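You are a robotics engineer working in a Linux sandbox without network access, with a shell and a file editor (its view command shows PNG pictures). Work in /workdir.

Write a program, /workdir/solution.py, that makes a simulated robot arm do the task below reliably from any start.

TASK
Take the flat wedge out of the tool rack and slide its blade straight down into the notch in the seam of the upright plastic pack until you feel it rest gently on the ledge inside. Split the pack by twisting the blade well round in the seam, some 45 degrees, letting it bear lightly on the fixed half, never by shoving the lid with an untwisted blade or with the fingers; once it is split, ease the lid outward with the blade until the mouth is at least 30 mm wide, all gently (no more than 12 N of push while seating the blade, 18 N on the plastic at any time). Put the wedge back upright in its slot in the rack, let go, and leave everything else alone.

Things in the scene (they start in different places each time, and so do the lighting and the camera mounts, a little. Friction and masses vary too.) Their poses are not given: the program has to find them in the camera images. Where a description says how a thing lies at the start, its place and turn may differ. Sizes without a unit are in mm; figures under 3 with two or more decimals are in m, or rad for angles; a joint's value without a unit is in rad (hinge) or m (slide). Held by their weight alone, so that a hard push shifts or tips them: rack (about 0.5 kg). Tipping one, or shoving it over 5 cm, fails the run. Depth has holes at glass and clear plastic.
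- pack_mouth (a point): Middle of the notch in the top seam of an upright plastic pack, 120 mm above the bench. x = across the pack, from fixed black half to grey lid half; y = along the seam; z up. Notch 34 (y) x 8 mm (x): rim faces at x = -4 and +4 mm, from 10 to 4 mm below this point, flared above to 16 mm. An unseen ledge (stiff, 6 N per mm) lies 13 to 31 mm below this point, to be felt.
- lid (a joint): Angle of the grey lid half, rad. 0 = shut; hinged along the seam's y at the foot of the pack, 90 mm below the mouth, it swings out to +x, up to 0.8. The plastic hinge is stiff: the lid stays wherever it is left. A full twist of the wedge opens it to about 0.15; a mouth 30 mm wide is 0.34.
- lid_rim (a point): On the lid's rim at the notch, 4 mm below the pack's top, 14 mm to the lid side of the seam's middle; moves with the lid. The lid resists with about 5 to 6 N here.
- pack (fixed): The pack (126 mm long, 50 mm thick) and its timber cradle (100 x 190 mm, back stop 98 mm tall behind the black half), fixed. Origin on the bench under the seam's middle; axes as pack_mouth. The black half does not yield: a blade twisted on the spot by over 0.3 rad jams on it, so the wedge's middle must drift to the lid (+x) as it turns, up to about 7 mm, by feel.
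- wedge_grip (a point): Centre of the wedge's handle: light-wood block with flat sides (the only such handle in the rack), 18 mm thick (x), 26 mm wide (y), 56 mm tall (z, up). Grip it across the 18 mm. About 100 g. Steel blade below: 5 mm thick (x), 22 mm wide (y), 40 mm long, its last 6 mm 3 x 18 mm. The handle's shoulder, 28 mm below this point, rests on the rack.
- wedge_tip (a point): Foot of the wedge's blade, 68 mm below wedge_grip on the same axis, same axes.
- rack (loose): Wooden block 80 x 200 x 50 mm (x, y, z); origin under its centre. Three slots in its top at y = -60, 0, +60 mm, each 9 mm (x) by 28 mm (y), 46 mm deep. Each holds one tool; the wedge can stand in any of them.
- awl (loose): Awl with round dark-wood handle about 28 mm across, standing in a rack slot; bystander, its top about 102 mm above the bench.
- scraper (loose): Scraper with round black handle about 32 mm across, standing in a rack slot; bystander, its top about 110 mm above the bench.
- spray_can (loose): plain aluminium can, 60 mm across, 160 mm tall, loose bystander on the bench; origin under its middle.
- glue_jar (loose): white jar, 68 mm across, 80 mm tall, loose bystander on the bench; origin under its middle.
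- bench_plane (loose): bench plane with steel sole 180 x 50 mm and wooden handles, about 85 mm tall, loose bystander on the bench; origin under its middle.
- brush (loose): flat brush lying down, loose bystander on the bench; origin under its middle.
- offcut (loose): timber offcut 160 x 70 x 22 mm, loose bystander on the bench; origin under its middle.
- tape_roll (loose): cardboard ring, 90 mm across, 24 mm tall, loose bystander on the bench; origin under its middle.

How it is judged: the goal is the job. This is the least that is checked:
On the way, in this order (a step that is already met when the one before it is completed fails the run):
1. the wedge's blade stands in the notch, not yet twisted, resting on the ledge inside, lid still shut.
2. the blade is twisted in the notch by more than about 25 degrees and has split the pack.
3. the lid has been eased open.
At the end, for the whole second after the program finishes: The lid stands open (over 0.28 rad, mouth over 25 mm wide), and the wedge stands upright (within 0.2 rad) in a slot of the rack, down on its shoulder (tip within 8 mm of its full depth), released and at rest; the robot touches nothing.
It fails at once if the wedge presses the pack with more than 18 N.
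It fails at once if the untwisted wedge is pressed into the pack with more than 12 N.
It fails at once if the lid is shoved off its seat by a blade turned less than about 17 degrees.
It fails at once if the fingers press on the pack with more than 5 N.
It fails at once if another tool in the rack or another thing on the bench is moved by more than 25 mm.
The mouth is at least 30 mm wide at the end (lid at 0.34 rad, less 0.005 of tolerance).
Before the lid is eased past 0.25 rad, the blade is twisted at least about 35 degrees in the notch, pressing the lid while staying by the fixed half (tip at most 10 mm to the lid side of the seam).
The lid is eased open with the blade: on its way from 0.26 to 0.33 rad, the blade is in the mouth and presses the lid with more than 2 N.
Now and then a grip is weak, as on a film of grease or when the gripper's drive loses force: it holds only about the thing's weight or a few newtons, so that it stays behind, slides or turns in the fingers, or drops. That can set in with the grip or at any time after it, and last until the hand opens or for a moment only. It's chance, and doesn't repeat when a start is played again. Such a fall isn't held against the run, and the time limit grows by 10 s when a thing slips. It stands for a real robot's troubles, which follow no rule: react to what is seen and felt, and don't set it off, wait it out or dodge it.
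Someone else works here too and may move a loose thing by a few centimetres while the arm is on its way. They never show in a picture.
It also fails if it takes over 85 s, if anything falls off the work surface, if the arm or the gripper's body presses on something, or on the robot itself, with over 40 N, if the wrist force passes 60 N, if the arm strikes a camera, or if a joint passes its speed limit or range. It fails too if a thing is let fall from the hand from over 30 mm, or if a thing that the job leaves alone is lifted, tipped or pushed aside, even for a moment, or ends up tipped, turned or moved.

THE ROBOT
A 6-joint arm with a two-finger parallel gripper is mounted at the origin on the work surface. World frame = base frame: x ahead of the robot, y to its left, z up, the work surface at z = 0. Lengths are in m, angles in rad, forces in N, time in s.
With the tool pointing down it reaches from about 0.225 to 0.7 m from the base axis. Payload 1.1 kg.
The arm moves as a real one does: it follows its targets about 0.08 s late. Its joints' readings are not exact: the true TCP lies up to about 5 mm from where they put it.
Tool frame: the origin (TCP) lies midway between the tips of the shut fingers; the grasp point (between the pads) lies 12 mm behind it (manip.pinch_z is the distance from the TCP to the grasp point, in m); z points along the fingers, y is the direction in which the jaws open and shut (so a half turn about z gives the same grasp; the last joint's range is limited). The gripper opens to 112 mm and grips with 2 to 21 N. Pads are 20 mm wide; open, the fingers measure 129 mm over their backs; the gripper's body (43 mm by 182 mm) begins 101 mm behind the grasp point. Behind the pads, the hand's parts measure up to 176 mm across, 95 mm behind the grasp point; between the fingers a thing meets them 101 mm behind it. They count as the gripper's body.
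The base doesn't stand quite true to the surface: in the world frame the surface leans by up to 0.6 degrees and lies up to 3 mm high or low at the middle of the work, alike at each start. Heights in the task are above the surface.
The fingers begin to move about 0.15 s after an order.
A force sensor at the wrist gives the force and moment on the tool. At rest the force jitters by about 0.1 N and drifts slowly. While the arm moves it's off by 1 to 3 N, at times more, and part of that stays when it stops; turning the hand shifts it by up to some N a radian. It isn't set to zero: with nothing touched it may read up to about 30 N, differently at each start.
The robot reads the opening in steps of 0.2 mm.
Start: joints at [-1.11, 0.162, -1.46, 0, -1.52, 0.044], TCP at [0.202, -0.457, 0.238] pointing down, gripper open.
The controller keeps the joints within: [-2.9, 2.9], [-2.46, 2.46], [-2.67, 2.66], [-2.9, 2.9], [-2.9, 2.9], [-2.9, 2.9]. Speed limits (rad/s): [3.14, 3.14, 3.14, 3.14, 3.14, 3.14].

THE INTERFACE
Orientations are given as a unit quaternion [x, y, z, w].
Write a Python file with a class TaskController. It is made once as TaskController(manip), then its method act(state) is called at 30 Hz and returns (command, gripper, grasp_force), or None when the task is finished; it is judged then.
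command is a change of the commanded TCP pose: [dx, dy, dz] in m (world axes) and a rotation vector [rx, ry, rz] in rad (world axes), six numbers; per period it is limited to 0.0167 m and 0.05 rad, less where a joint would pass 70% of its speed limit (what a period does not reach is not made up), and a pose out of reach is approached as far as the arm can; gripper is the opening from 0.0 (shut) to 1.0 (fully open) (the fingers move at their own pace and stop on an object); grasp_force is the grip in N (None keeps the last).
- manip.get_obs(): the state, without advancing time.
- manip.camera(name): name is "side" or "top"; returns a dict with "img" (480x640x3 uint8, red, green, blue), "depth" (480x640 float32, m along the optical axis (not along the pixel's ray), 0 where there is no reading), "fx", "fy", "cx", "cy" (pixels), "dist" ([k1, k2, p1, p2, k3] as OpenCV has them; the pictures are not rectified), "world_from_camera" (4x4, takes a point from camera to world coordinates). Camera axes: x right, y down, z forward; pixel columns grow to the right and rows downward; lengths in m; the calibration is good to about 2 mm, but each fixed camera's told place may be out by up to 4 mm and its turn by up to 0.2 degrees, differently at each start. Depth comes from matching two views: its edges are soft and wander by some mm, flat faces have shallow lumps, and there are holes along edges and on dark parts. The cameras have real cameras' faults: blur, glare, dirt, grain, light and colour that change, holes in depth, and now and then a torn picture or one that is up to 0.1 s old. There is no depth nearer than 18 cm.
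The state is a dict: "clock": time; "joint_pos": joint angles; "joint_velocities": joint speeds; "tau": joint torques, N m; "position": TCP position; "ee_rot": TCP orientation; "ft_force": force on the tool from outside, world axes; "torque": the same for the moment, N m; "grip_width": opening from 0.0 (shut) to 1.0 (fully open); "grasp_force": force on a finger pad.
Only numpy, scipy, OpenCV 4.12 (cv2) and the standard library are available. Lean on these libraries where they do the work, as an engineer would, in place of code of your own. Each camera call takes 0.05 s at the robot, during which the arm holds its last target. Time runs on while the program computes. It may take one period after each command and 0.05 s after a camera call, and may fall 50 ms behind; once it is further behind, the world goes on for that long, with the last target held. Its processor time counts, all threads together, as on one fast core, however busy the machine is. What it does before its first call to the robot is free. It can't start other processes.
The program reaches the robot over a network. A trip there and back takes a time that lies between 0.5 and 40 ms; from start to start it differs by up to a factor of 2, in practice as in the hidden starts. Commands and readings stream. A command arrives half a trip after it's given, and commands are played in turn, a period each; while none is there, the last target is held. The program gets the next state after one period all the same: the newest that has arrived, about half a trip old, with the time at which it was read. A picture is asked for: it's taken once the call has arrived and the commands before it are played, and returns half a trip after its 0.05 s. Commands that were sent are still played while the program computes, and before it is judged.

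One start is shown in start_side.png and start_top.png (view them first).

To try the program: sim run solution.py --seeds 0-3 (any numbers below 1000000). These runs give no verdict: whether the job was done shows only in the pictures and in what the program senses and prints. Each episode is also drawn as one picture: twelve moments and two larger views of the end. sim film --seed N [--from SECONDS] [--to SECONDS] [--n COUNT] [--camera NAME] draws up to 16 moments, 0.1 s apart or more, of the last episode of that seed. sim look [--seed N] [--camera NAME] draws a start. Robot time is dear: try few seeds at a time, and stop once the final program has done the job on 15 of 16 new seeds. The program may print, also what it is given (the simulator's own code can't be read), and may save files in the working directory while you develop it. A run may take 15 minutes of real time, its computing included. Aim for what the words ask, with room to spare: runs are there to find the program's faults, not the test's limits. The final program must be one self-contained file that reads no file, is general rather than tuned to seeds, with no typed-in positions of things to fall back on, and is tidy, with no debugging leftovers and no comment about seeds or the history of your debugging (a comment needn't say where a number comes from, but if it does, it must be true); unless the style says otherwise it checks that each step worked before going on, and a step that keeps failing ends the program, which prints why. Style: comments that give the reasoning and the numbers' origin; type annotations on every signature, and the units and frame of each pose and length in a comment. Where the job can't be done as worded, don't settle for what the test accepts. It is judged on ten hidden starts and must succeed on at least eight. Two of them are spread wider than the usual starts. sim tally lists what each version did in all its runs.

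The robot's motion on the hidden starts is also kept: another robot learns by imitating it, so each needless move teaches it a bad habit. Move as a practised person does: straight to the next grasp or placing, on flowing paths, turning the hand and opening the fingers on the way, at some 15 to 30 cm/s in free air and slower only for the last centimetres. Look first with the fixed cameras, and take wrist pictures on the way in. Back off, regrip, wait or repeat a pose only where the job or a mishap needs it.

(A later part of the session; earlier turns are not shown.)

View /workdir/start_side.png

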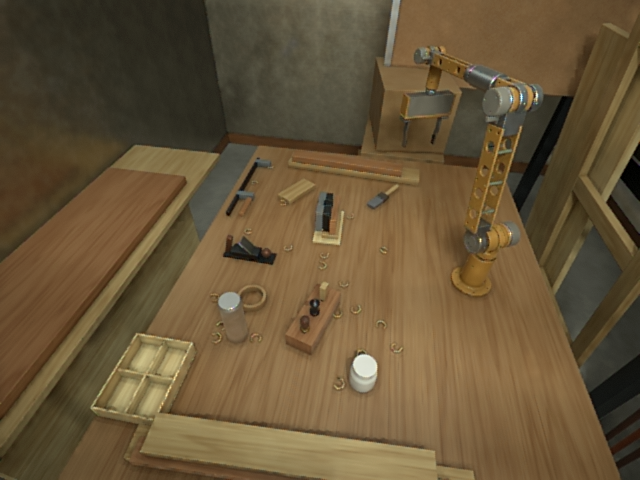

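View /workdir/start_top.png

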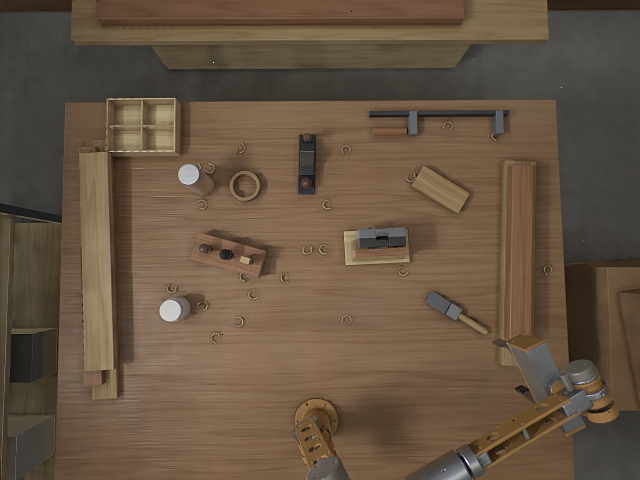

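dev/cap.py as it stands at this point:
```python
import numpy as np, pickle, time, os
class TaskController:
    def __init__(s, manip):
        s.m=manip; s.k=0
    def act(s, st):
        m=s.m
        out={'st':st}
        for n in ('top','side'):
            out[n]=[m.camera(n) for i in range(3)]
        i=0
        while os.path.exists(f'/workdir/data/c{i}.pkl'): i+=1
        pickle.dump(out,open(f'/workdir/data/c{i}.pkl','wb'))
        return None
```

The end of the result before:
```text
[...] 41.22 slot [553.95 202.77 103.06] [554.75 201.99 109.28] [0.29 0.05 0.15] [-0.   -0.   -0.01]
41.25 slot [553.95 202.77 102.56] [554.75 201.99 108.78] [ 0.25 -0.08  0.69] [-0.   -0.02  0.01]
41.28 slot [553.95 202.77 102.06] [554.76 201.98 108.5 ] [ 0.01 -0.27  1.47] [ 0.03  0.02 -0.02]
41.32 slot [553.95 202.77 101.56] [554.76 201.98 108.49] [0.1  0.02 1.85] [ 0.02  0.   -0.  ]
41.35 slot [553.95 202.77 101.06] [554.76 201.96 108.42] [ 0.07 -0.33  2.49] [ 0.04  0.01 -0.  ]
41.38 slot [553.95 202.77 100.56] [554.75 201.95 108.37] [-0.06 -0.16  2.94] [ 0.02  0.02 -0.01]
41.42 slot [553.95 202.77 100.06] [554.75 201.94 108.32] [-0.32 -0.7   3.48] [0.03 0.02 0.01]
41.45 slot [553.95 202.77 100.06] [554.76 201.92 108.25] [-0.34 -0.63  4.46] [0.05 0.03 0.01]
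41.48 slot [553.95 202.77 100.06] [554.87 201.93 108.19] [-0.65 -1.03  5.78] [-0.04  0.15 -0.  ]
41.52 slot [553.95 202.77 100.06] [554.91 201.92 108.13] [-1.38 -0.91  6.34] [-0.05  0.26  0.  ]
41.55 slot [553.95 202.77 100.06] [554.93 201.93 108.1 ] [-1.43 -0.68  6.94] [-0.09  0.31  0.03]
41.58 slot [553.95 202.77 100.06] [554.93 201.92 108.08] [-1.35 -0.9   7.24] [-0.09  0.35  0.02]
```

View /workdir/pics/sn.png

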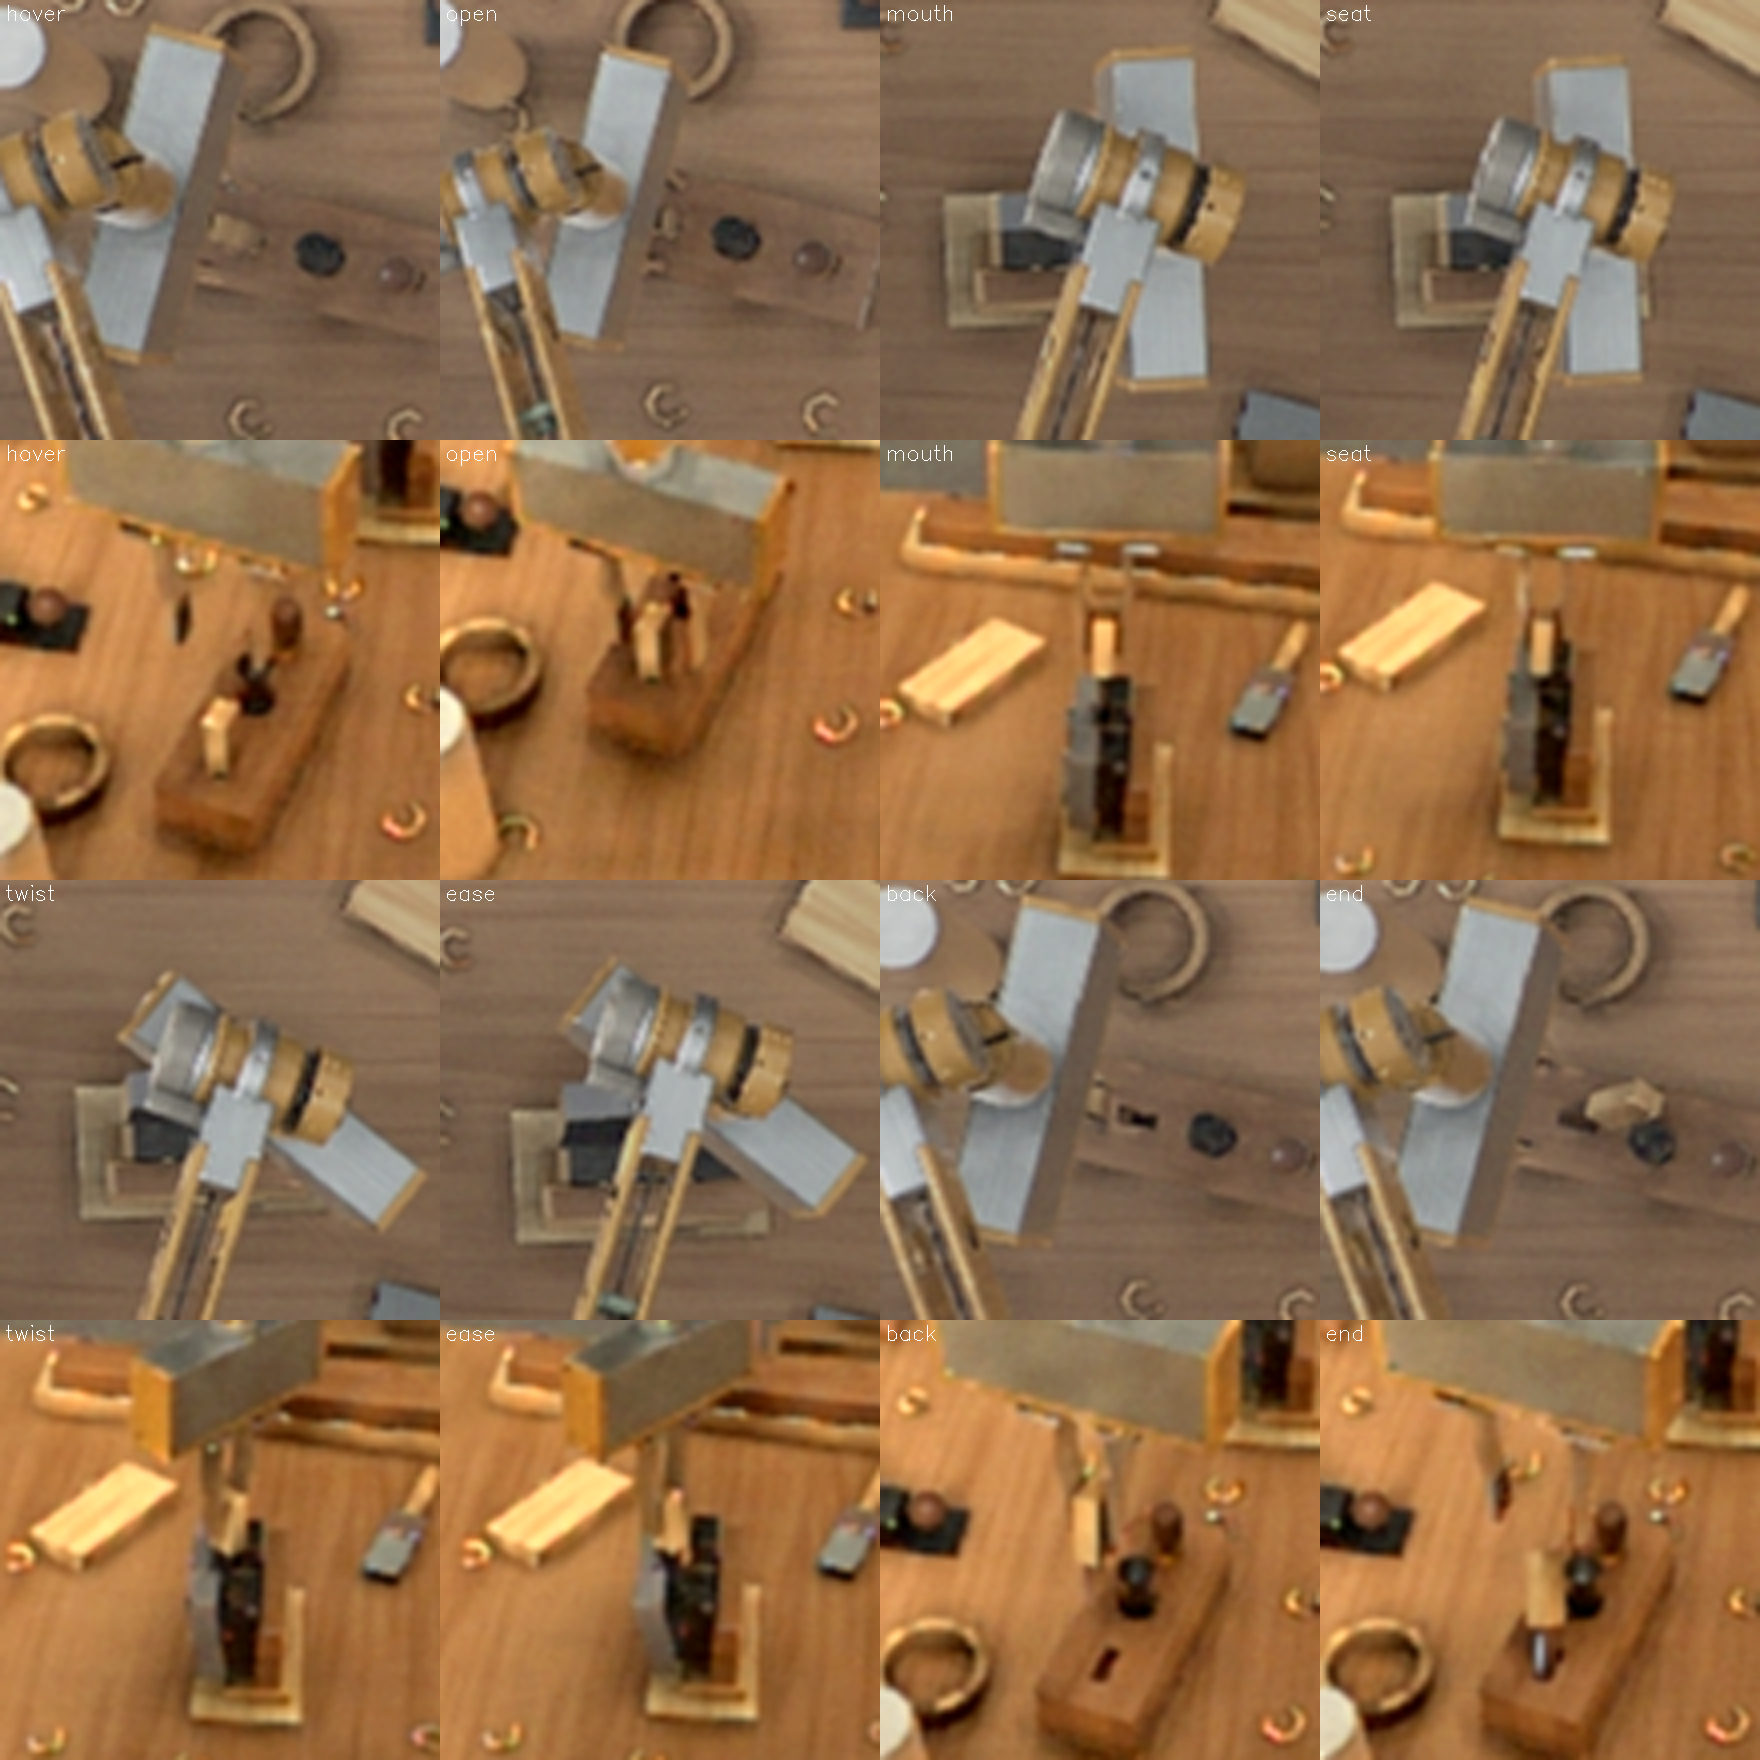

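```bash
cd /workdir; cat > solution.py <<'E'
"""Split a plastic pack with a wedge taken from a tool rack, and put the wedge back.

Units are m, rad, N and s. Poses are in the world frame unless a comment says otherwise.
A "place" is (x, y, yaw) on the bench; a "height" is measured up from the bench.
"""
from collections import deque
from typing import Any, Callable, Generator, Iterator, Optional, Sequence

import cv2
import numpy as np
from scipy.ndimage import gaussian_filter1d
from scipy.spatial.transform import Rotation

Array = np.ndarray
Target = tuple[Array, Rotation]
Steps = Generator[Target, None, Any]

DT = 1 / 30
UP = np.array([0.0, 0.0, 1.0])
FULL_OPENING = 0.112
GRIP_FORCE = 21.0
HANDLE = np.array([0.018, 0.026])
HANDLE_TOP = 0.106
RACK = np.array([0.080, 0.200])
RACK_TOP = 0.050
SLOT = np.array([0.009, 0.028])
SLOT_YS = (-0.06, 0.0, 0.06)
TIP_HOME = 0.010
PACK = np.array([0.050, 0.126])
PACK_TOP = 0.116
MOUTH = 0.120
HINGE = 0.030
TIP_AHEAD = 0.0505
SENSOR_BACK = 0.19
TWIST = 0.84
EASE_TWIST = 0.42
LID_GOAL = 0.45


class Failure(Exception):
    pass


def rot2(yaw: float) -> Array:
    c, s = np.cos(yaw), np.sin(yaw)
    return np.array([[c, -s], [s, c]])


def turn(yaw: float) -> Rotation:
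    return Rotation.from_rotvec(yaw * UP)


def wrap(angle: float, period: float = 2 * np.pi) -> float:
    return (angle + period / 2) % period - period / 2


def smooth(t: float) -> float:
    t = min(max(t, 0.0), 1.0)
    return t * t * (3 - 2 * t)


def beyond(value: Any, band: float) -> Any:
    return value - np.clip(value, -band, band)


def grid(place: Array, half: Sequence[float], step: float) -> Array:
    a, b = (np.arange(-round(h / step), round(h / step) + 1) * step for h in half)
    return np.stack(np.meshgrid(a, b, indexing="ij"), -1) @ rot2(place[2]).T + place[:2]


def moved(place: Array, x: float, y: float) -> Array:
    return np.r_[place[:2] + rot2(place[2]) @ [x, y], place[2]]


def peak(values: Array) -> tuple[float, float]:
    i = int(np.clip(np.argmax(values), 1, len(values) - 2))
    a, b, c = values[i - 1:i + 2]
    return i + float(np.clip(0.5 * (a - c) / min(a - 2 * b + c, -1e-9), -1, 1)), float(b)


class View:
    def __init__(self, shot: dict, bench: Optional[Array] = None) -> None:
        self.image, self.depth = shot["img"], shot["depth"]
        self.axes, self.eye = shot["world_from_camera"][:3, :3], shot["world_from_camera"][:3, 3]
        self.focal, self.centre = np.array([shot["fx"], shot["fy"]]), np.array([shot["cx"], shot["cy"]])
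        self.bench = np.zeros(3) if bench is None else bench
        if bench is None:
            xy = grid(np.array([0.45, 0.0, 0.0]), (0.25, 0.4), 0.008)
            z = self.heights(xy, 0.0).ravel()
            terms = np.c_[xy.reshape(-1, 2), np.ones(z.size)]
            plane = np.zeros(3)
            for band in (0.025, 0.012, 0.007, 0.006):
                near = np.abs(z - terms @ plane) < band
                plane = np.linalg.lstsq(terms[near], z[near], rcond=None)[0]
            self.bench = plane

    def project(self, xy: Array, height: Any) -> tuple[Array, Array]:
        z = xy @ self.bench[:2] + self.bench[2] + height
        local = (np.concatenate([xy, z[..., None]], -1) - self.eye) @ self.axes
        return (local[..., :2] / local[..., 2:] * self.focal + self.centre).astype(np.float32), local[..., 2]

    def heights(self, xy: Array, height: Any) -> Array:
        pixels, expected = self.project(xy, height)
        depth = cv2.remap(self.depth, pixels, None, cv2.INTER_NEAREST)
        eye_height = self.eye[2] - self.eye[:2] @ self.bench[:2] - self.bench[2]
        return np.where(depth > 0, eye_height + (height - eye_height) * depth / expected, np.nan)

    def colours(self, xy: Array, height: Any) -> Array:
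        patch = cv2.remap(self.image, self.project(xy, height)[0], None, cv2.INTER_LINEAR)
        return np.log(patch.astype(np.float32) + 8)


def find_top(view: View, size: Array, height: float, around: Array, reach: float,
             yaws: Array, step: float) -> Iterator[tuple[float, Array]]:
    seen = view.heights(grid(np.r_[around[:2], 0.0], (reach, reach), step), height)
    evidence = (np.abs(seen - height) < 0.014).astype(np.float32) - (seen < height - 0.014)
    n = len(evidence)
    mid = (n - 1) / 2
    inner = tuple(int(round(s / step)) | 1 for s in size[::-1])
    outer = tuple(k + 2 * round(0.016 / step) for k in inner)
    for yaw in yaws:
        turned = cv2.warpAffine(evidence, cv2.getRotationMatrix2D((mid, mid), -np.degrees(yaw), 1), (n, n))
        inside = cv2.boxFilter(turned, -1, inner, normalize=False, borderType=cv2.BORDER_CONSTANT)
        ring = cv2.boxFilter(turned, -1, outer, normalize=False, borderType=cv2.BORDER_CONSTANT) - inside
        _, score, _, (j, i) = cv2.minMaxLoc(inside / np.prod(inner) - ring / (np.prod(outer) - np.prod(inner)))
        yield score, np.r_[around[:2] + rot2(yaw) @ [i - mid, j - mid] * step, yaw]


def best(candidates: Any) -> Any:
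    return max(candidates, key=lambda c: c[0])


def fit_edges(view: View, place: Array, size: Array, height: float, lines: Sequence[int], span: int = 8) -> Array:
    hx, hy = np.round(size * 500).astype(int)
    pad = span + 6
    shifts = np.arange(-span, span + 1)

    def strength(strip: Array, pieces: int) -> Array:
        profiles = np.stack([part.mean(1) for part in np.array_split(strip, pieces, 1)], 1)
        return np.sqrt(np.linalg.norm(gaussian_filter1d(profiles, 1.5, axis=0, order=1), axis=2)).mean(1)

    def fit(yaw: float) -> tuple[float, Array]:
        trial = np.r_[place[:2], yaw]
        patch = view.colours(grid(trial, ((hx + pad) * 1e-3, (hy + pad) * 1e-3), 0.001), height)
        patch = 3 * patch - 2 * patch.mean(2, keepdims=True)
        across = strength(patch[:, pad + 4:-pad - 4], 4)
        along = strength(patch[pad + 4:-pad - 4].transpose(1, 0, 2), 2)
        x, score_x = peak(sum(across[hx + pad + line + shifts] for line in lines))
        y, score_y = peak(along[pad + shifts] + along[pad + 2 * hy + shifts])
        return score_x + score_y / 2, moved(trial, (x - span) * 1e-3, (y - span) * 1e-3)

    yaws = place[2] + np.linspace(-0.08, 0.08, 9)
    index = peak(np.array([fit(yaw)[0] for yaw in yaws]))[0]
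    return fit(float(np.interp(index, np.arange(len(yaws)), yaws)))[1]


def fit_patch(view: View, place: Array, size: Array, height: float, sign: int) -> tuple[float, Array]:
    span = 10
    inner = tuple(int(round(s * 1000)) | 1 for s in size[::-1])
    outer = (inner[0] + 8, inner[1] + 8)
    mx, my = outer[1] // 2, outer[0] // 2
    patch = view.colours(grid(place, ((mx + span) * 1e-3, (my + span) * 1e-3), 0.001), height).mean(2)
    inside = cv2.boxFilter(patch, -1, inner, normalize=False)
    ring = cv2.boxFilter(patch, -1, outer, normalize=False) - inside
    score = sign * (inside / np.prod(inner) - ring / (np.prod(outer) - np.prod(inner)))[mx:-mx, my:-my]
    i, j = np.unravel_index(score.argmax(), score.shape)
    return float(score.max()), moved(place, (peak(score[:, j])[0] - span) * 1e-3, (peak(score[i])[0] - span) * 1e-3)


def find_pack(view: View) -> Array:
    yaws = np.radians(np.arange(-90, 90, 7.5))
    score, place = best(find_top(view, PACK, PACK_TOP, np.array([0.45, 0.0]), 0.48, yaws, 0.004))
    if score < 0.9:
        raise Failure("the pack is not to be seen")
    sides = [np.nanmedian(view.heights(grid(moved(place, x, 0), (0.004, 0.05), 0.002), 0.098)) for x in (-0.04, 0.04)]
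    if sides[1] > sides[0]:
        place[2] = wrap(place[2] + np.pi)
    return fit_edges(view, place, PACK, PACK_TOP, (-25, 0, 25))


def track_rack(view: View, place: Array) -> tuple[float, Array]:
    return best(find_top(view, RACK, RACK_TOP, place, 0.19, place[2] + np.linspace(-0.36, 0.36, 13), 0.003))


def lid_angle(view: View, pack: Array) -> float:
    angles = np.arange(0.0, 0.8, 0.01)[:, None, None]
    across = np.r_[0.004:0.0251:0.003, 0.028:0.0401:0.003][None, :, None]
    along = np.r_[-0.055:-0.02:0.004, 0.022:0.056:0.004][None, None, :]
    radius = PACK_TOP - HINGE
    x = across * np.cos(angles) + radius * np.sin(angles) + 0 * along
    height = HINGE + radius * np.cos(angles) - across * np.sin(angles) + 0 * along
    xy = np.stack([x, along + 0 * x], -1) @ rot2(pack[2]).T + pack[:2]
    error = view.heights(xy.reshape(len(x), -1, 2), height.reshape(len(x), -1)).reshape(x.shape) - height
    on, below = np.abs(error) < 0.01, error < -0.025
    score = np.where(across < 0.026, on * 1.0 - below, below * 1.0 - on).mean((1, 2))
    return 0.01 * peak(gaussian_filter1d(score, 1.5))[0]


def rounded_path(points: Sequence[Array], radius: float) -> Array:
    parts = [points[0][None]]
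    t = np.linspace(0, 1, 30)[:, None]
    for a, b, c in zip(points, points[1:], points[2:]):
        ends = [b + (p - b) * min(0.5, radius / max(np.linalg.norm(p - b), 1e-9)) for p in (a, c)]
        parts.append((1 - t) ** 2 * ends[0] + 2 * t * (1 - t) * b + t ** 2 * ends[1])
    path = np.vstack(parts + [points[-1][None]])
    length = np.r_[0, np.cumsum(np.linalg.norm(np.diff(path, axis=0), axis=1))]
    even = np.linspace(0, length[-1], max(int(length[-1] / 0.002), 20))
    return np.stack([np.interp(even, length, axis) for axis in path.T], 1)


class TaskController:
    def __init__(self, manip: Any) -> None:
        self.manip = manip
        self.state: dict = {}
        self.wrenches: deque = deque(maxlen=10)
        self.zero = np.zeros(6)
        self.position, self.rotation = np.zeros(3), Rotation.identity()
        self.speed = 0.0
        self.opening, self.grip_force = FULL_OPENING, GRIP_FORCE
        self.steps = self.job()

    def act(self, state: dict) -> Optional[tuple[Array, float, float]]:
        self.state = state
        self.wrenches.append(np.r_[state["ft_force"], state["torque"]])
        try:
            position, rotation = next(self.steps)
        except StopIteration:
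            return None
        except Failure as reason:
            print(f"Stopped: {reason}.")
            return None
        command = np.r_[position - self.position, (rotation * self.rotation.inv()).as_rotvec()]
        self.position, self.rotation = position, rotation
        self.speed = float(np.linalg.norm(command[:3])) / DT
        return command, self.opening / FULL_OPENING, self.grip_force

    # ---- senses

    def width(self) -> float:
        return self.state["grip_width"] * FULL_OPENING

    def tip(self) -> Array:
        return self.state["position"] + Rotation.from_quat(self.state["ee_rot"]).apply(TIP_AHEAD * UP)

    def tare(self, samples: int = 6) -> None:
        self.zero = np.mean(list(self.wrenches)[-samples:], 0)

    def force(self, ahead: float = TIP_AHEAD) -> Array:
        wrench = np.mean(list(self.wrenches)[-2:], 0) - self.zero
        lever = SENSOR_BACK + ahead
        return np.array([-wrench[4] / lever, wrench[3] / lever, wrench[2]])

    def look(self, name: str) -> View:
        view = View(self.manip.camera(name), self.benches.get(name))
        self.benches[name] = view.bench
        return view

    def point(self, place: Array, height: float) -> Array:
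        return np.r_[place[:2] + self.shift, place[:2] @ self.bench[:2] + self.bench[2] + height]

    def hand(self, yaw: float) -> Rotation:
        return turn(yaw + self.grip_yaw) * Rotation.from_rotvec([np.pi, 0, 0])

    # ---- motions

    def pause(self, seconds: float) -> Steps:
        for _ in range(round(seconds / DT)):
            yield self.position, self.rotation

    def glide(self, points: Sequence[Array], rotation: Optional[Rotation] = None, speed: float = 0.28,
              end_speed: float = 0.0, turning: tuple[float, float] = (0.0, 0.9),
              stop: Optional[Callable[[], bool]] = None) -> Steps:
        accel = 0.7
        path = rounded_path([self.position, *points], 0.05)
        ds = max(float(np.linalg.norm(np.diff(path, axis=0), axis=1).mean()), 1e-7)
        bend = np.r_[0, np.linalg.norm(np.diff(path, 2, axis=0), axis=1) / ds ** 2, 0]
        limit = np.minimum(speed, np.sqrt(1.3 * accel / (bend + 1e-6))) ** 2
        limit[0], limit[-1] = self.speed ** 2, end_speed ** 2
        ramp = 2 * accel * ds * np.arange(len(path))
        limit = np.minimum.accumulate(limit - ramp) + ramp
        v = np.sqrt(np.maximum(np.minimum.accumulate((limit + ramp)[::-1])[::-1] - ramp, 0))
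        times = np.r_[0, np.cumsum(2 * ds / (v[1:] + v[:-1]))]
        start = self.rotation
        spin = np.zeros(3) if rotation is None else (rotation * start.inv()).as_rotvec()
        ticks = int(np.ceil(max(times[-1], 1.5 * np.linalg.norm(spin) / 1.3 / (turning[1] - turning[0])) / DT))
        for t in np.arange(1, ticks + 1) / ticks:
            if stop is not None and stop():
                return True
            share = smooth((t - turning[0]) / (turning[1] - turning[0]))
            yield (np.array([np.interp(t * times[-1], times, axis) for axis in path.T]),
                   Rotation.from_rotvec(share * spin) * start)
        return False

    def give(self, force: Array) -> Array:
        return np.r_[np.clip(0.004 * beyond(force[:2], 0.25), -0.012, 0.012), 0.0]

    def feel_down(self, floor: float, speed: float, tare_until: float) -> Steps:
        """Lower the wedge until it is felt to land (True) or its tip is at z = floor (False)."""
        while self.tip()[2] > floor:
            force = self.force()
            if self.tip()[2] > tare_until:
                self.zero = np.mean(list(self.wrenches)[:7], 0)
                if force[2] > 3.5:
                    break
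                yield self.position - speed * DT * UP, self.rotation
                continue
            if force[2] > 2.0:
                break
            slow = np.clip(1.3 - max(force[2], np.linalg.norm(force[:2])) / 1.5, 0.25, 1.0)
            yield self.position + (self.give(force) - slow * speed * UP) * DT, self.rotation
        else:
            return False
        yield np.r_[self.position[:2], self.state["position"][2] - 0.0008], self.rotation
        return True

    def press(self, load: float, seconds: float) -> Steps:
        for _ in range(round(seconds / DT)):
            force = self.force()
            rise = np.clip(0.002 * (force[2] - load), -0.008, 0.008)
            yield self.position + (self.give(force) + rise * UP) * DT, self.rotation

    # ---- the job

    def survey(self) -> None:
        self.benches = {}
        top, side = self.look("top"), self.look("side")
        self.pack = find_pack(top)
        yaws = np.radians(np.arange(-90, 90, 7.5))
        score, rack = best(find_top(top, RACK, RACK_TOP, np.array([0.45, 0.0]), 0.48, yaws, 0.004))
        self.rack = fit_edges(top, rack, RACK, RACK_TOP, (-40, 40))
        c = [(*fit_patch(top, moved(self.rack, 0, y), HANDLE, HANDLE_TOP, 1), y) for y in SLOT_YS]
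        _, self.wedge, self.slot_y = best(c)
        self.rack_side = track_rack(side, self.rack)[1]
        pack_side = fit_edges(side, self.pack, PACK, PACK_TOP, (-25, 0, 25), 14)
        self.shift = np.clip(0.45 * (pack_side - self.pack)[:2], -0.005, 0.005)
        self.bench = (top.bench + side.bench) / 2
        print('survey', score, self.pack, self.rack, self.wedge, [round(x[0], 2) for x in c], self.rack_side - self.rack, self.shift)

    def pick(self) -> Steps:
        self.opening = 0.05
        grip = self.point(self.wedge, TIP_HOME + TIP_AHEAD)
        yield from self.glide([grip + 0.14 * UP, grip + 0.075 * UP], self.hand(self.wedge[2]), end_speed=0.1)
        score, rack = track_rack(self.look("side"), self.rack_side)
        print('rack', score, rack - self.rack_side)
        yield from self.glide([grip], speed=0.14)
        self.opening = 0.04
        yield from self.pause(0.2)
        self.tare(3)
        across = turn(self.wedge[2]).apply([1.0, 0, 0])
        print('bias', self.state['position'] - self.position)
        self.position = self.state["position"].copy()
        drift, held, felt = 0.0, 0, 0.0
        for _ in range(90):
            self.opening = max(self.opening - 0.025 * DT, 0.0) if self.width() > 0.0185 else 0.0
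            push = self.force(0.0) @ across
            drift += float(np.clip(0.004 * beyond(push, 0.2), -0.015, 0.015)) * DT
            held = held + 1 if self.state["grasp_force"] > 10 else 0
            if held > 3 and (abs(push) < 0.4 or held > 20):
                break
            yield self.position + np.clip(grip + drift * across - self.position, -0.0008, 0.0008), self.rotation
        drift = (self.state["position"] - grip) @ across
        drift += np.clip(2 * beyond(drift, 0.0004), -0.001, 0.001)
        self.shift = self.shift + drift * across[:2]
        print('drift', drift, self.width())

    def seat(self) -> Steps:
        mouth = self.point(self.pack, MOUTH) + TIP_AHEAD * UP
        high = mouth[2] + 0.055
        yield from self.glide([self.point(self.wedge, TIP_HOME + TIP_AHEAD + 0.04)], speed=0.12, end_speed=0.12)
        yield from self.glide([np.r_[self.position[:2], high + 0.02], np.r_[mouth[:2], high + 0.02], mouth + 0.018 * UP],
                              self.hand(self.pack[2]), end_speed=0.02, turning=(0.15, 0.85))
        z = mouth[2] - TIP_AHEAD
        landed = yield from self.feel_down(z - 0.037, 0.018, z + 0.005)
        print('landed', landed, z - self.tip()[2], self.position - mouth)
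        yield from self.press(3.5, 0.6)
        self.ledge = self.tip()[2]
        print('seated', z - self.ledge, self.force())
        if z - self.ledge < 0.0095:
            raise Failure("missed")

    def split(self) -> Steps:
        out = turn(self.pack[2]).apply([1.0, 0, 0])
        ticks, last = 54, 0.0
        for i in range(1, ticks + 7):
            angle = TWIST * smooth(i / ticks)
            drift = max(0.011 * np.sin(angle) + 0.0025 * np.cos(angle) - 0.004, 0.0)
            force = self.force()
            wanted = 0.5 - 2.0 * smooth((angle - 0.3) / 0.3)
            rise = np.clip(0.002 * beyond(force[2] - 0.7, 0.5), -0.002, 0.006)
            rise = max(rise, 0.0) if self.tip()[2] < self.ledge + 0.0005 else rise
            step = (self.give(force - wanted * out) + rise * UP) * DT + (drift - last) * out
            last = drift
            yield self.position + step, self.hand(self.pack[2] + angle)

    def ease(self) -> Steps:
        out, along = turn(self.pack[2]).apply([[1.0, 0, 0], [0, 1.0, 0]])
        edge = turn(self.pack[2] + EASE_TWIST).apply([0, 1.0, 0])
        mouth = self.point(self.pack, MOUTH)
        yield from self.glide([self.position + 0.003 * out], self.hand(self.pack[2] + EASE_TWIST), turning=(0, 1))
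        start, touch = self.tip(), None
        depth = min(self.ledge + 0.001, mouth[2] - 0.026)
        for i in range(150):
            force, tip = self.force(), self.tip()
            if touch is None and force @ out < -3:
                touch = tip
            if touch is not None and (tip - touch) @ out > 0.021:
                break
            if np.linalg.norm(force) > 12:
                print('too hard')
                break
            slide = np.clip(0.006 * (force @ edge), -0.008, 0.012)
            if not -0.003 < (tip - start) @ along + slide * 0.2 < 0.009:
                slide = 0.0
            rise = max(np.clip(3 * (depth - tip[2]), -0.01, 0.01), np.clip(0.004 * (force[2] - 1.5), -0.01, 0.01))
            yield self.position + (0.018 * smooth((i + 1) / 6) * out + slide * along + rise * UP) * DT, self.rotation
        print('eased', touch - start, self.tip() - start, self.force())
        rest = self.state["position"] - 0.003 * out
        yield from self.glide([rest + 0.003 * UP], speed=0.04, end_speed=0.03)

    def put_back(self) -> Steps:
        top = self.look("top")
        score, rack = track_rack(top, self.rack)
        contrast, slot = fit_patch(top, moved(rack, 0, self.slot_y), SLOT, RACK_TOP, -1)
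        print('slot', score, contrast, rack - self.rack, rot2(-self.rack[2]) @ (slot - self.wedge)[:2])
        home = self.point(self.wedge, TIP_HOME + TIP_AHEAD)
        high = self.point(self.pack, MOUTH + TIP_AHEAD + 0.06)[2]
        yield from self.glide([np.r_[self.position[:2], high], np.r_[home[:2], high], home + 0.09 * UP],
                              self.hand(self.wedge[2]), end_speed=0.08, turning=(0.2, 0.85))
        print('lid', lid_angle(self.look("top"), self.pack))
        score, rack = track_rack(self.look("side"), self.rack_side)
        print('rack', score, rack - self.rack_side)
        yield from self.glide([home + 0.052 * UP], speed=0.1, end_speed=0.02)
        z = home[2] - TIP_AHEAD
        landed = yield from self.feel_down(z + 0.028, 0.02, z + 0.043)
        if not landed:
            yield from self.glide([np.r_[self.position[:2], home[2] + 0.004]], speed=0.06, end_speed=0.02)
            landed = yield from self.feel_down(z - 0.006, 0.02, 1.0 + z * 0 - 0)  if False else (yield from self.feel_down(z - 0.006, 0.02, z + 1 if False else 9.0 * 0 + z + 0.05))
        print('home', landed, self.tip()[2] - z, self.position - home)
        if self.tip()[2] - z > 0.02:
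            raise Failure("missed slot")
        self.opening = 0.045
        while self.width() < 0.028:
            yield self.position, self.rotation
        yield from self.glide([self.position + 0.085 * UP], speed=0.2)

    def job(self) -> Steps:
        self.position = self.state["position"].copy()
        x_axis = Rotation.from_quat(self.state["ee_rot"]).apply([1.0, 0, 0])
        self.rotation = turn(np.arctan2(x_axis[1], x_axis[0])) * Rotation.from_rotvec([np.pi, 0, 0])
        self.grip_yaw = -np.pi / 2
        self.survey()
        yield from self.pick()
        yield from self.seat()
        yield from self.split()
        yield from self.ease()
        yield from self.put_back()
E
python3 - <<'E'
s=open('/workdir/solution.py').read()
a=s.index("            landed = yield from self.feel_down(z - 0.006, 0.02, 1.0");b=s.index("\n",a)
s=s[:a]+"            landed = yield from self.feel_down(z - 0.006, 0.02, z + 0.05)"+s[b:]
open('/workdir/solution.py','w').write(s)
E
cat > dev/harness.py <<'E'

import pickle as _pk, os as _os
np.set_printoptions(suppress=True, precision=4, linewidth=200)
_Base = TaskController
class _M:
    def __init__(s, m, o): s.m=m; s.o=o; s.pinch_z=m.pinch_z
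    def camera(s, n):
        c=s.m.camera(n); s.o._pics.append((n, s.o.state, c)); return c
    def get_obs(s): return s.m.get_obs()
class TaskController(_Base):
    def __init__(s, m):
        s._log=[]; s._pics=[]; s._raw=m; super().__init__(_M(m, s))
    def _hook(s, st, r, names): return r
    def act(s, st):
        try: r=super().act(st)
        except Exception:
            import traceback; print(traceback.format_exc()); r=None
        g=s.steps; names=[]
        while g is not None and getattr(g,'gi_frame',None) is not None:
            names.append(g.gi_code.co_name); g=g.gi_yieldfrom
        if r is not None: r=s._hook(st, r, names)
        s._log.append(dict(st, cp=s.position.copy(), cq=s.rotation.as_quat(), tag='.'.join(n[:5] for n in names[1:]), zero=s.zero.copy()))
        if r is None:
            for n in ('top','side'): s._pics.append((n, st, s._raw.camera(n)))
            i=0
            while _os.path.exists(f'/workdir/data/r{i}.pkl'): i+=1
            _pk.dump((s._log, s._pics), open(f'/workdir/data/r{i}.pkl','wb'))
            print('log', i, 'end %.1f' % st['clock'])
        return r
E
cat > dev/go.sh <<'E'
#!/bin/bash
cd /workdir; cat solution.py dev/harness.py $2 > dev/run.py; sim run dev/run.py --seeds $1
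E
chmod +x dev/go.sh
python3 - <<'E'
import sys,pickle,time;sys.path.insert(0,'/workdir')
import numpy as np;np.set_printoptions(suppress=True,precision=4,linewidth=220)
import solution as S
class M:
    def __init__(s,d):s.d=d
    def camera(s,n):return s.d[n][0]
for i in range(12):
    d=pickle.load(open(f'/workdir/data/c{i}.pkl','rb'));c=S.TaskController(M(d));t=time.process_time();c.survey();t=time.process_time()-t
    print('   %.3f'%t,d['st']['position'],S.lid_angle(c.look('top'),c.pack),[S.track_rack(S.View(q,c.benches['side']),c.rack_side)[1]-c.rack_side for q in d['side'][1:]],S.rot2(-c.rack[2])@(c.wedge-c.rack)[:2])
E
```

```text
survey 1.5587552409879968 [ 0.6398  0.102  -0.3397] [ 0.4854 -0.244   0.1603] [ 0.4763 -0.1843  0.1603] [0.1, 0.01, 0.38] [-0.0014  0.0089  0.    ] [-0.0015  0.0011]
   0.151 [ 0.2016 -0.4563  0.2339] 0.0 [array([-0.001 ,  0.0059,  0.    ]), array([-0.0007,  0.0029,  0.06  ])] [0.0005 0.0604]
survey 1.5282568382170578 [ 0.5728 -0.2495  0.3195] [ 0.5811  0.115  -0.0562] [ 0.5804  0.1151 -0.0562] [0.07, 0.49, 0.05] [-0.0002 -0.003   0.    ] [ 0.    -0.005]
   0.137 [ 0.2016 -0.4563  0.2339] 0.0 [array([0., 0., 0.]), array([0., 0., 0.])] [-0.0007  0.0001]
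survey 1.534360493464964 [ 0.4988  0.1384 -0.2836] [ 0.5953 -0.1765 -0.3143] [ 0.5776 -0.2322 -0.3143] [0.43, 0.06, 0.09] [-0.0011  0.0161  0.    ] [-0.0003  0.0017]
   0.188 [ 0.2016 -0.4563  0.2339] 0.0 [array([0., 0., 0.]), array([ 0.0029, -0.0009,  0.    ])] [ 0.0004 -0.0584]
survey 1.5499215718188317 [ 0.4803 -0.1828  0.0551] [ 0.5379  0.1416 -0.243 ] [ 0.553  0.203 -0.243] [0.03, -0.06, 0.29] [0.0036 0.0146 0.    ] [0.0002 0.0033]
   0.148 [ 0.2016 -0.4563  0.2339] 0.0 [array([0., 0., 0.]), array([0., 0., 0.])] [-0.0001  0.0632]
survey 1.6133616713693941 [ 0.5969  0.1736 -0.3127] [ 0.558  -0.2492 -0.2352] [ 0.5721 -0.1898 -0.2352] [0.05, -0.01, 0.43] [0.0021 0.0118 0.06  ] [0.0007 0.0034]
   0.158 [ 0.2016 -0.4563  0.2339] 0.0 [array([-0.0015,  0.0065, -0.06  ]), array([-0.0029,  0.0007, -0.06  ])] [-0.0001  0.0611]
survey 1.539730324909912 [ 0.4759 -0.1852 -0.1515] [ 0.5529  0.1839 -0.3211] [ 0.5343  0.1281 -0.3211] [0.43, 0.04, 0.04] [-0.      0.0095  0.    ] [ 0.0008 -0.0002]
   0.172 [ 0.2016 -0.4563  0.2339] 0.0 [array([-0.0038, -0.0019,  0.    ]), array([-0.0009, -0.0028,  0.    ])] [ 0.     -0.0588]
survey 1.6052870621311675 [ 0.5695  0.2129 -0.0851] [ 0.6343 -0.1778 -0.1137] [ 0.6282 -0.2368 -0.1137] [0.33, 0.04, 0.11] [-0.0013  0.0152  0.    ] [-0.      0.0019]
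   0.186 [ 0.2016 -0.4563  0.2339] 0.0 [array([-0.0003, -0.003 ,  0.    ]), array([0., 0., 0.])] [ 0.0006 -0.0593]
survey 1.5579985104800382 [ 0.5411 -0.1733 -0.1914] [0.6039 0.1471 0.2022] [0.5899 0.2065 0.2022] [0.0, 0.04, 0.3] [-0.0002  0.0124  0.06  ] [0.0009 0.0041]
   0.169 [ 0.2016 -0.4563  0.2339] 0.0 [array([ 0.0008, -0.0029,  0.    ]), array([ 0.  ,  0.  , -0.06])] [-0.0018  0.061 ]
survey 1.6029563455020681 [0.5052 0.2129 0.1999] [ 0.5431 -0.2405 -0.0899] [ 0.5434 -0.2399 -0.0899] [0.05, 0.44, 0.03] [0.0013 0.0149 0.    ] [-0.0006 -0.0003]
   0.156 [ 0.2016 -0.4563  0.2339] 0.0 [array([-0.0033, -0.0027,  0.    ]), array([-0.003 ,  0.0003,  0.    ])] [0.0002 0.0006]
survey 1.5381206195450186 [ 0.5774 -0.1753  0.191 ] [0.6243 0.1793 0.2993] [0.6236 0.1802 0.2993] [0.07, 0.29, 0.09] [-0.0064  0.0106  0.    ] [-0.0009  0.0042]
   0.143 [ 0.2016 -0.4563  0.2339] 0.0 [array([-0.0009,  0.0029,  0.    ]), array([-0.0009,  0.0029,  0.    ])] [-0.0004  0.001 ]
survey 1.5980958128287122 [ 0.6349  0.121  -0.2473] [ 0.5351 -0.232   0.2417] [ 0.5363 -0.2359  0.2417] [0.11, 0.31, 0.0] [ 0.0037  0.0129 -0.06  ] [0.0018 0.003 ]
   0.133 [ 0.2016 -0.4563  0.2339] 0.0 [array([0.  , 0.  , 0.06]), array([ 0.0007, -0.0029,  0.06  ])] [ 0.0002 -0.0041]
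survey 1.6020892245651517 [ 0.4788  0.1564 -0.3261] [ 0.4812 -0.1358 -0.2627] [ 0.4962 -0.0763 -0.2627] [0.03, 0.05, 0.4] [0.0083 0.0105 0.06  ] [ 0.0032 -0.0001]
   0.176 [ 0.2016 -0.4563  0.2339] 0.0 [array([0.0006, 0.0029, 0.    ]), array([0.0006, 0.0029, 0.    ])] [-0.001   0.0613]
```

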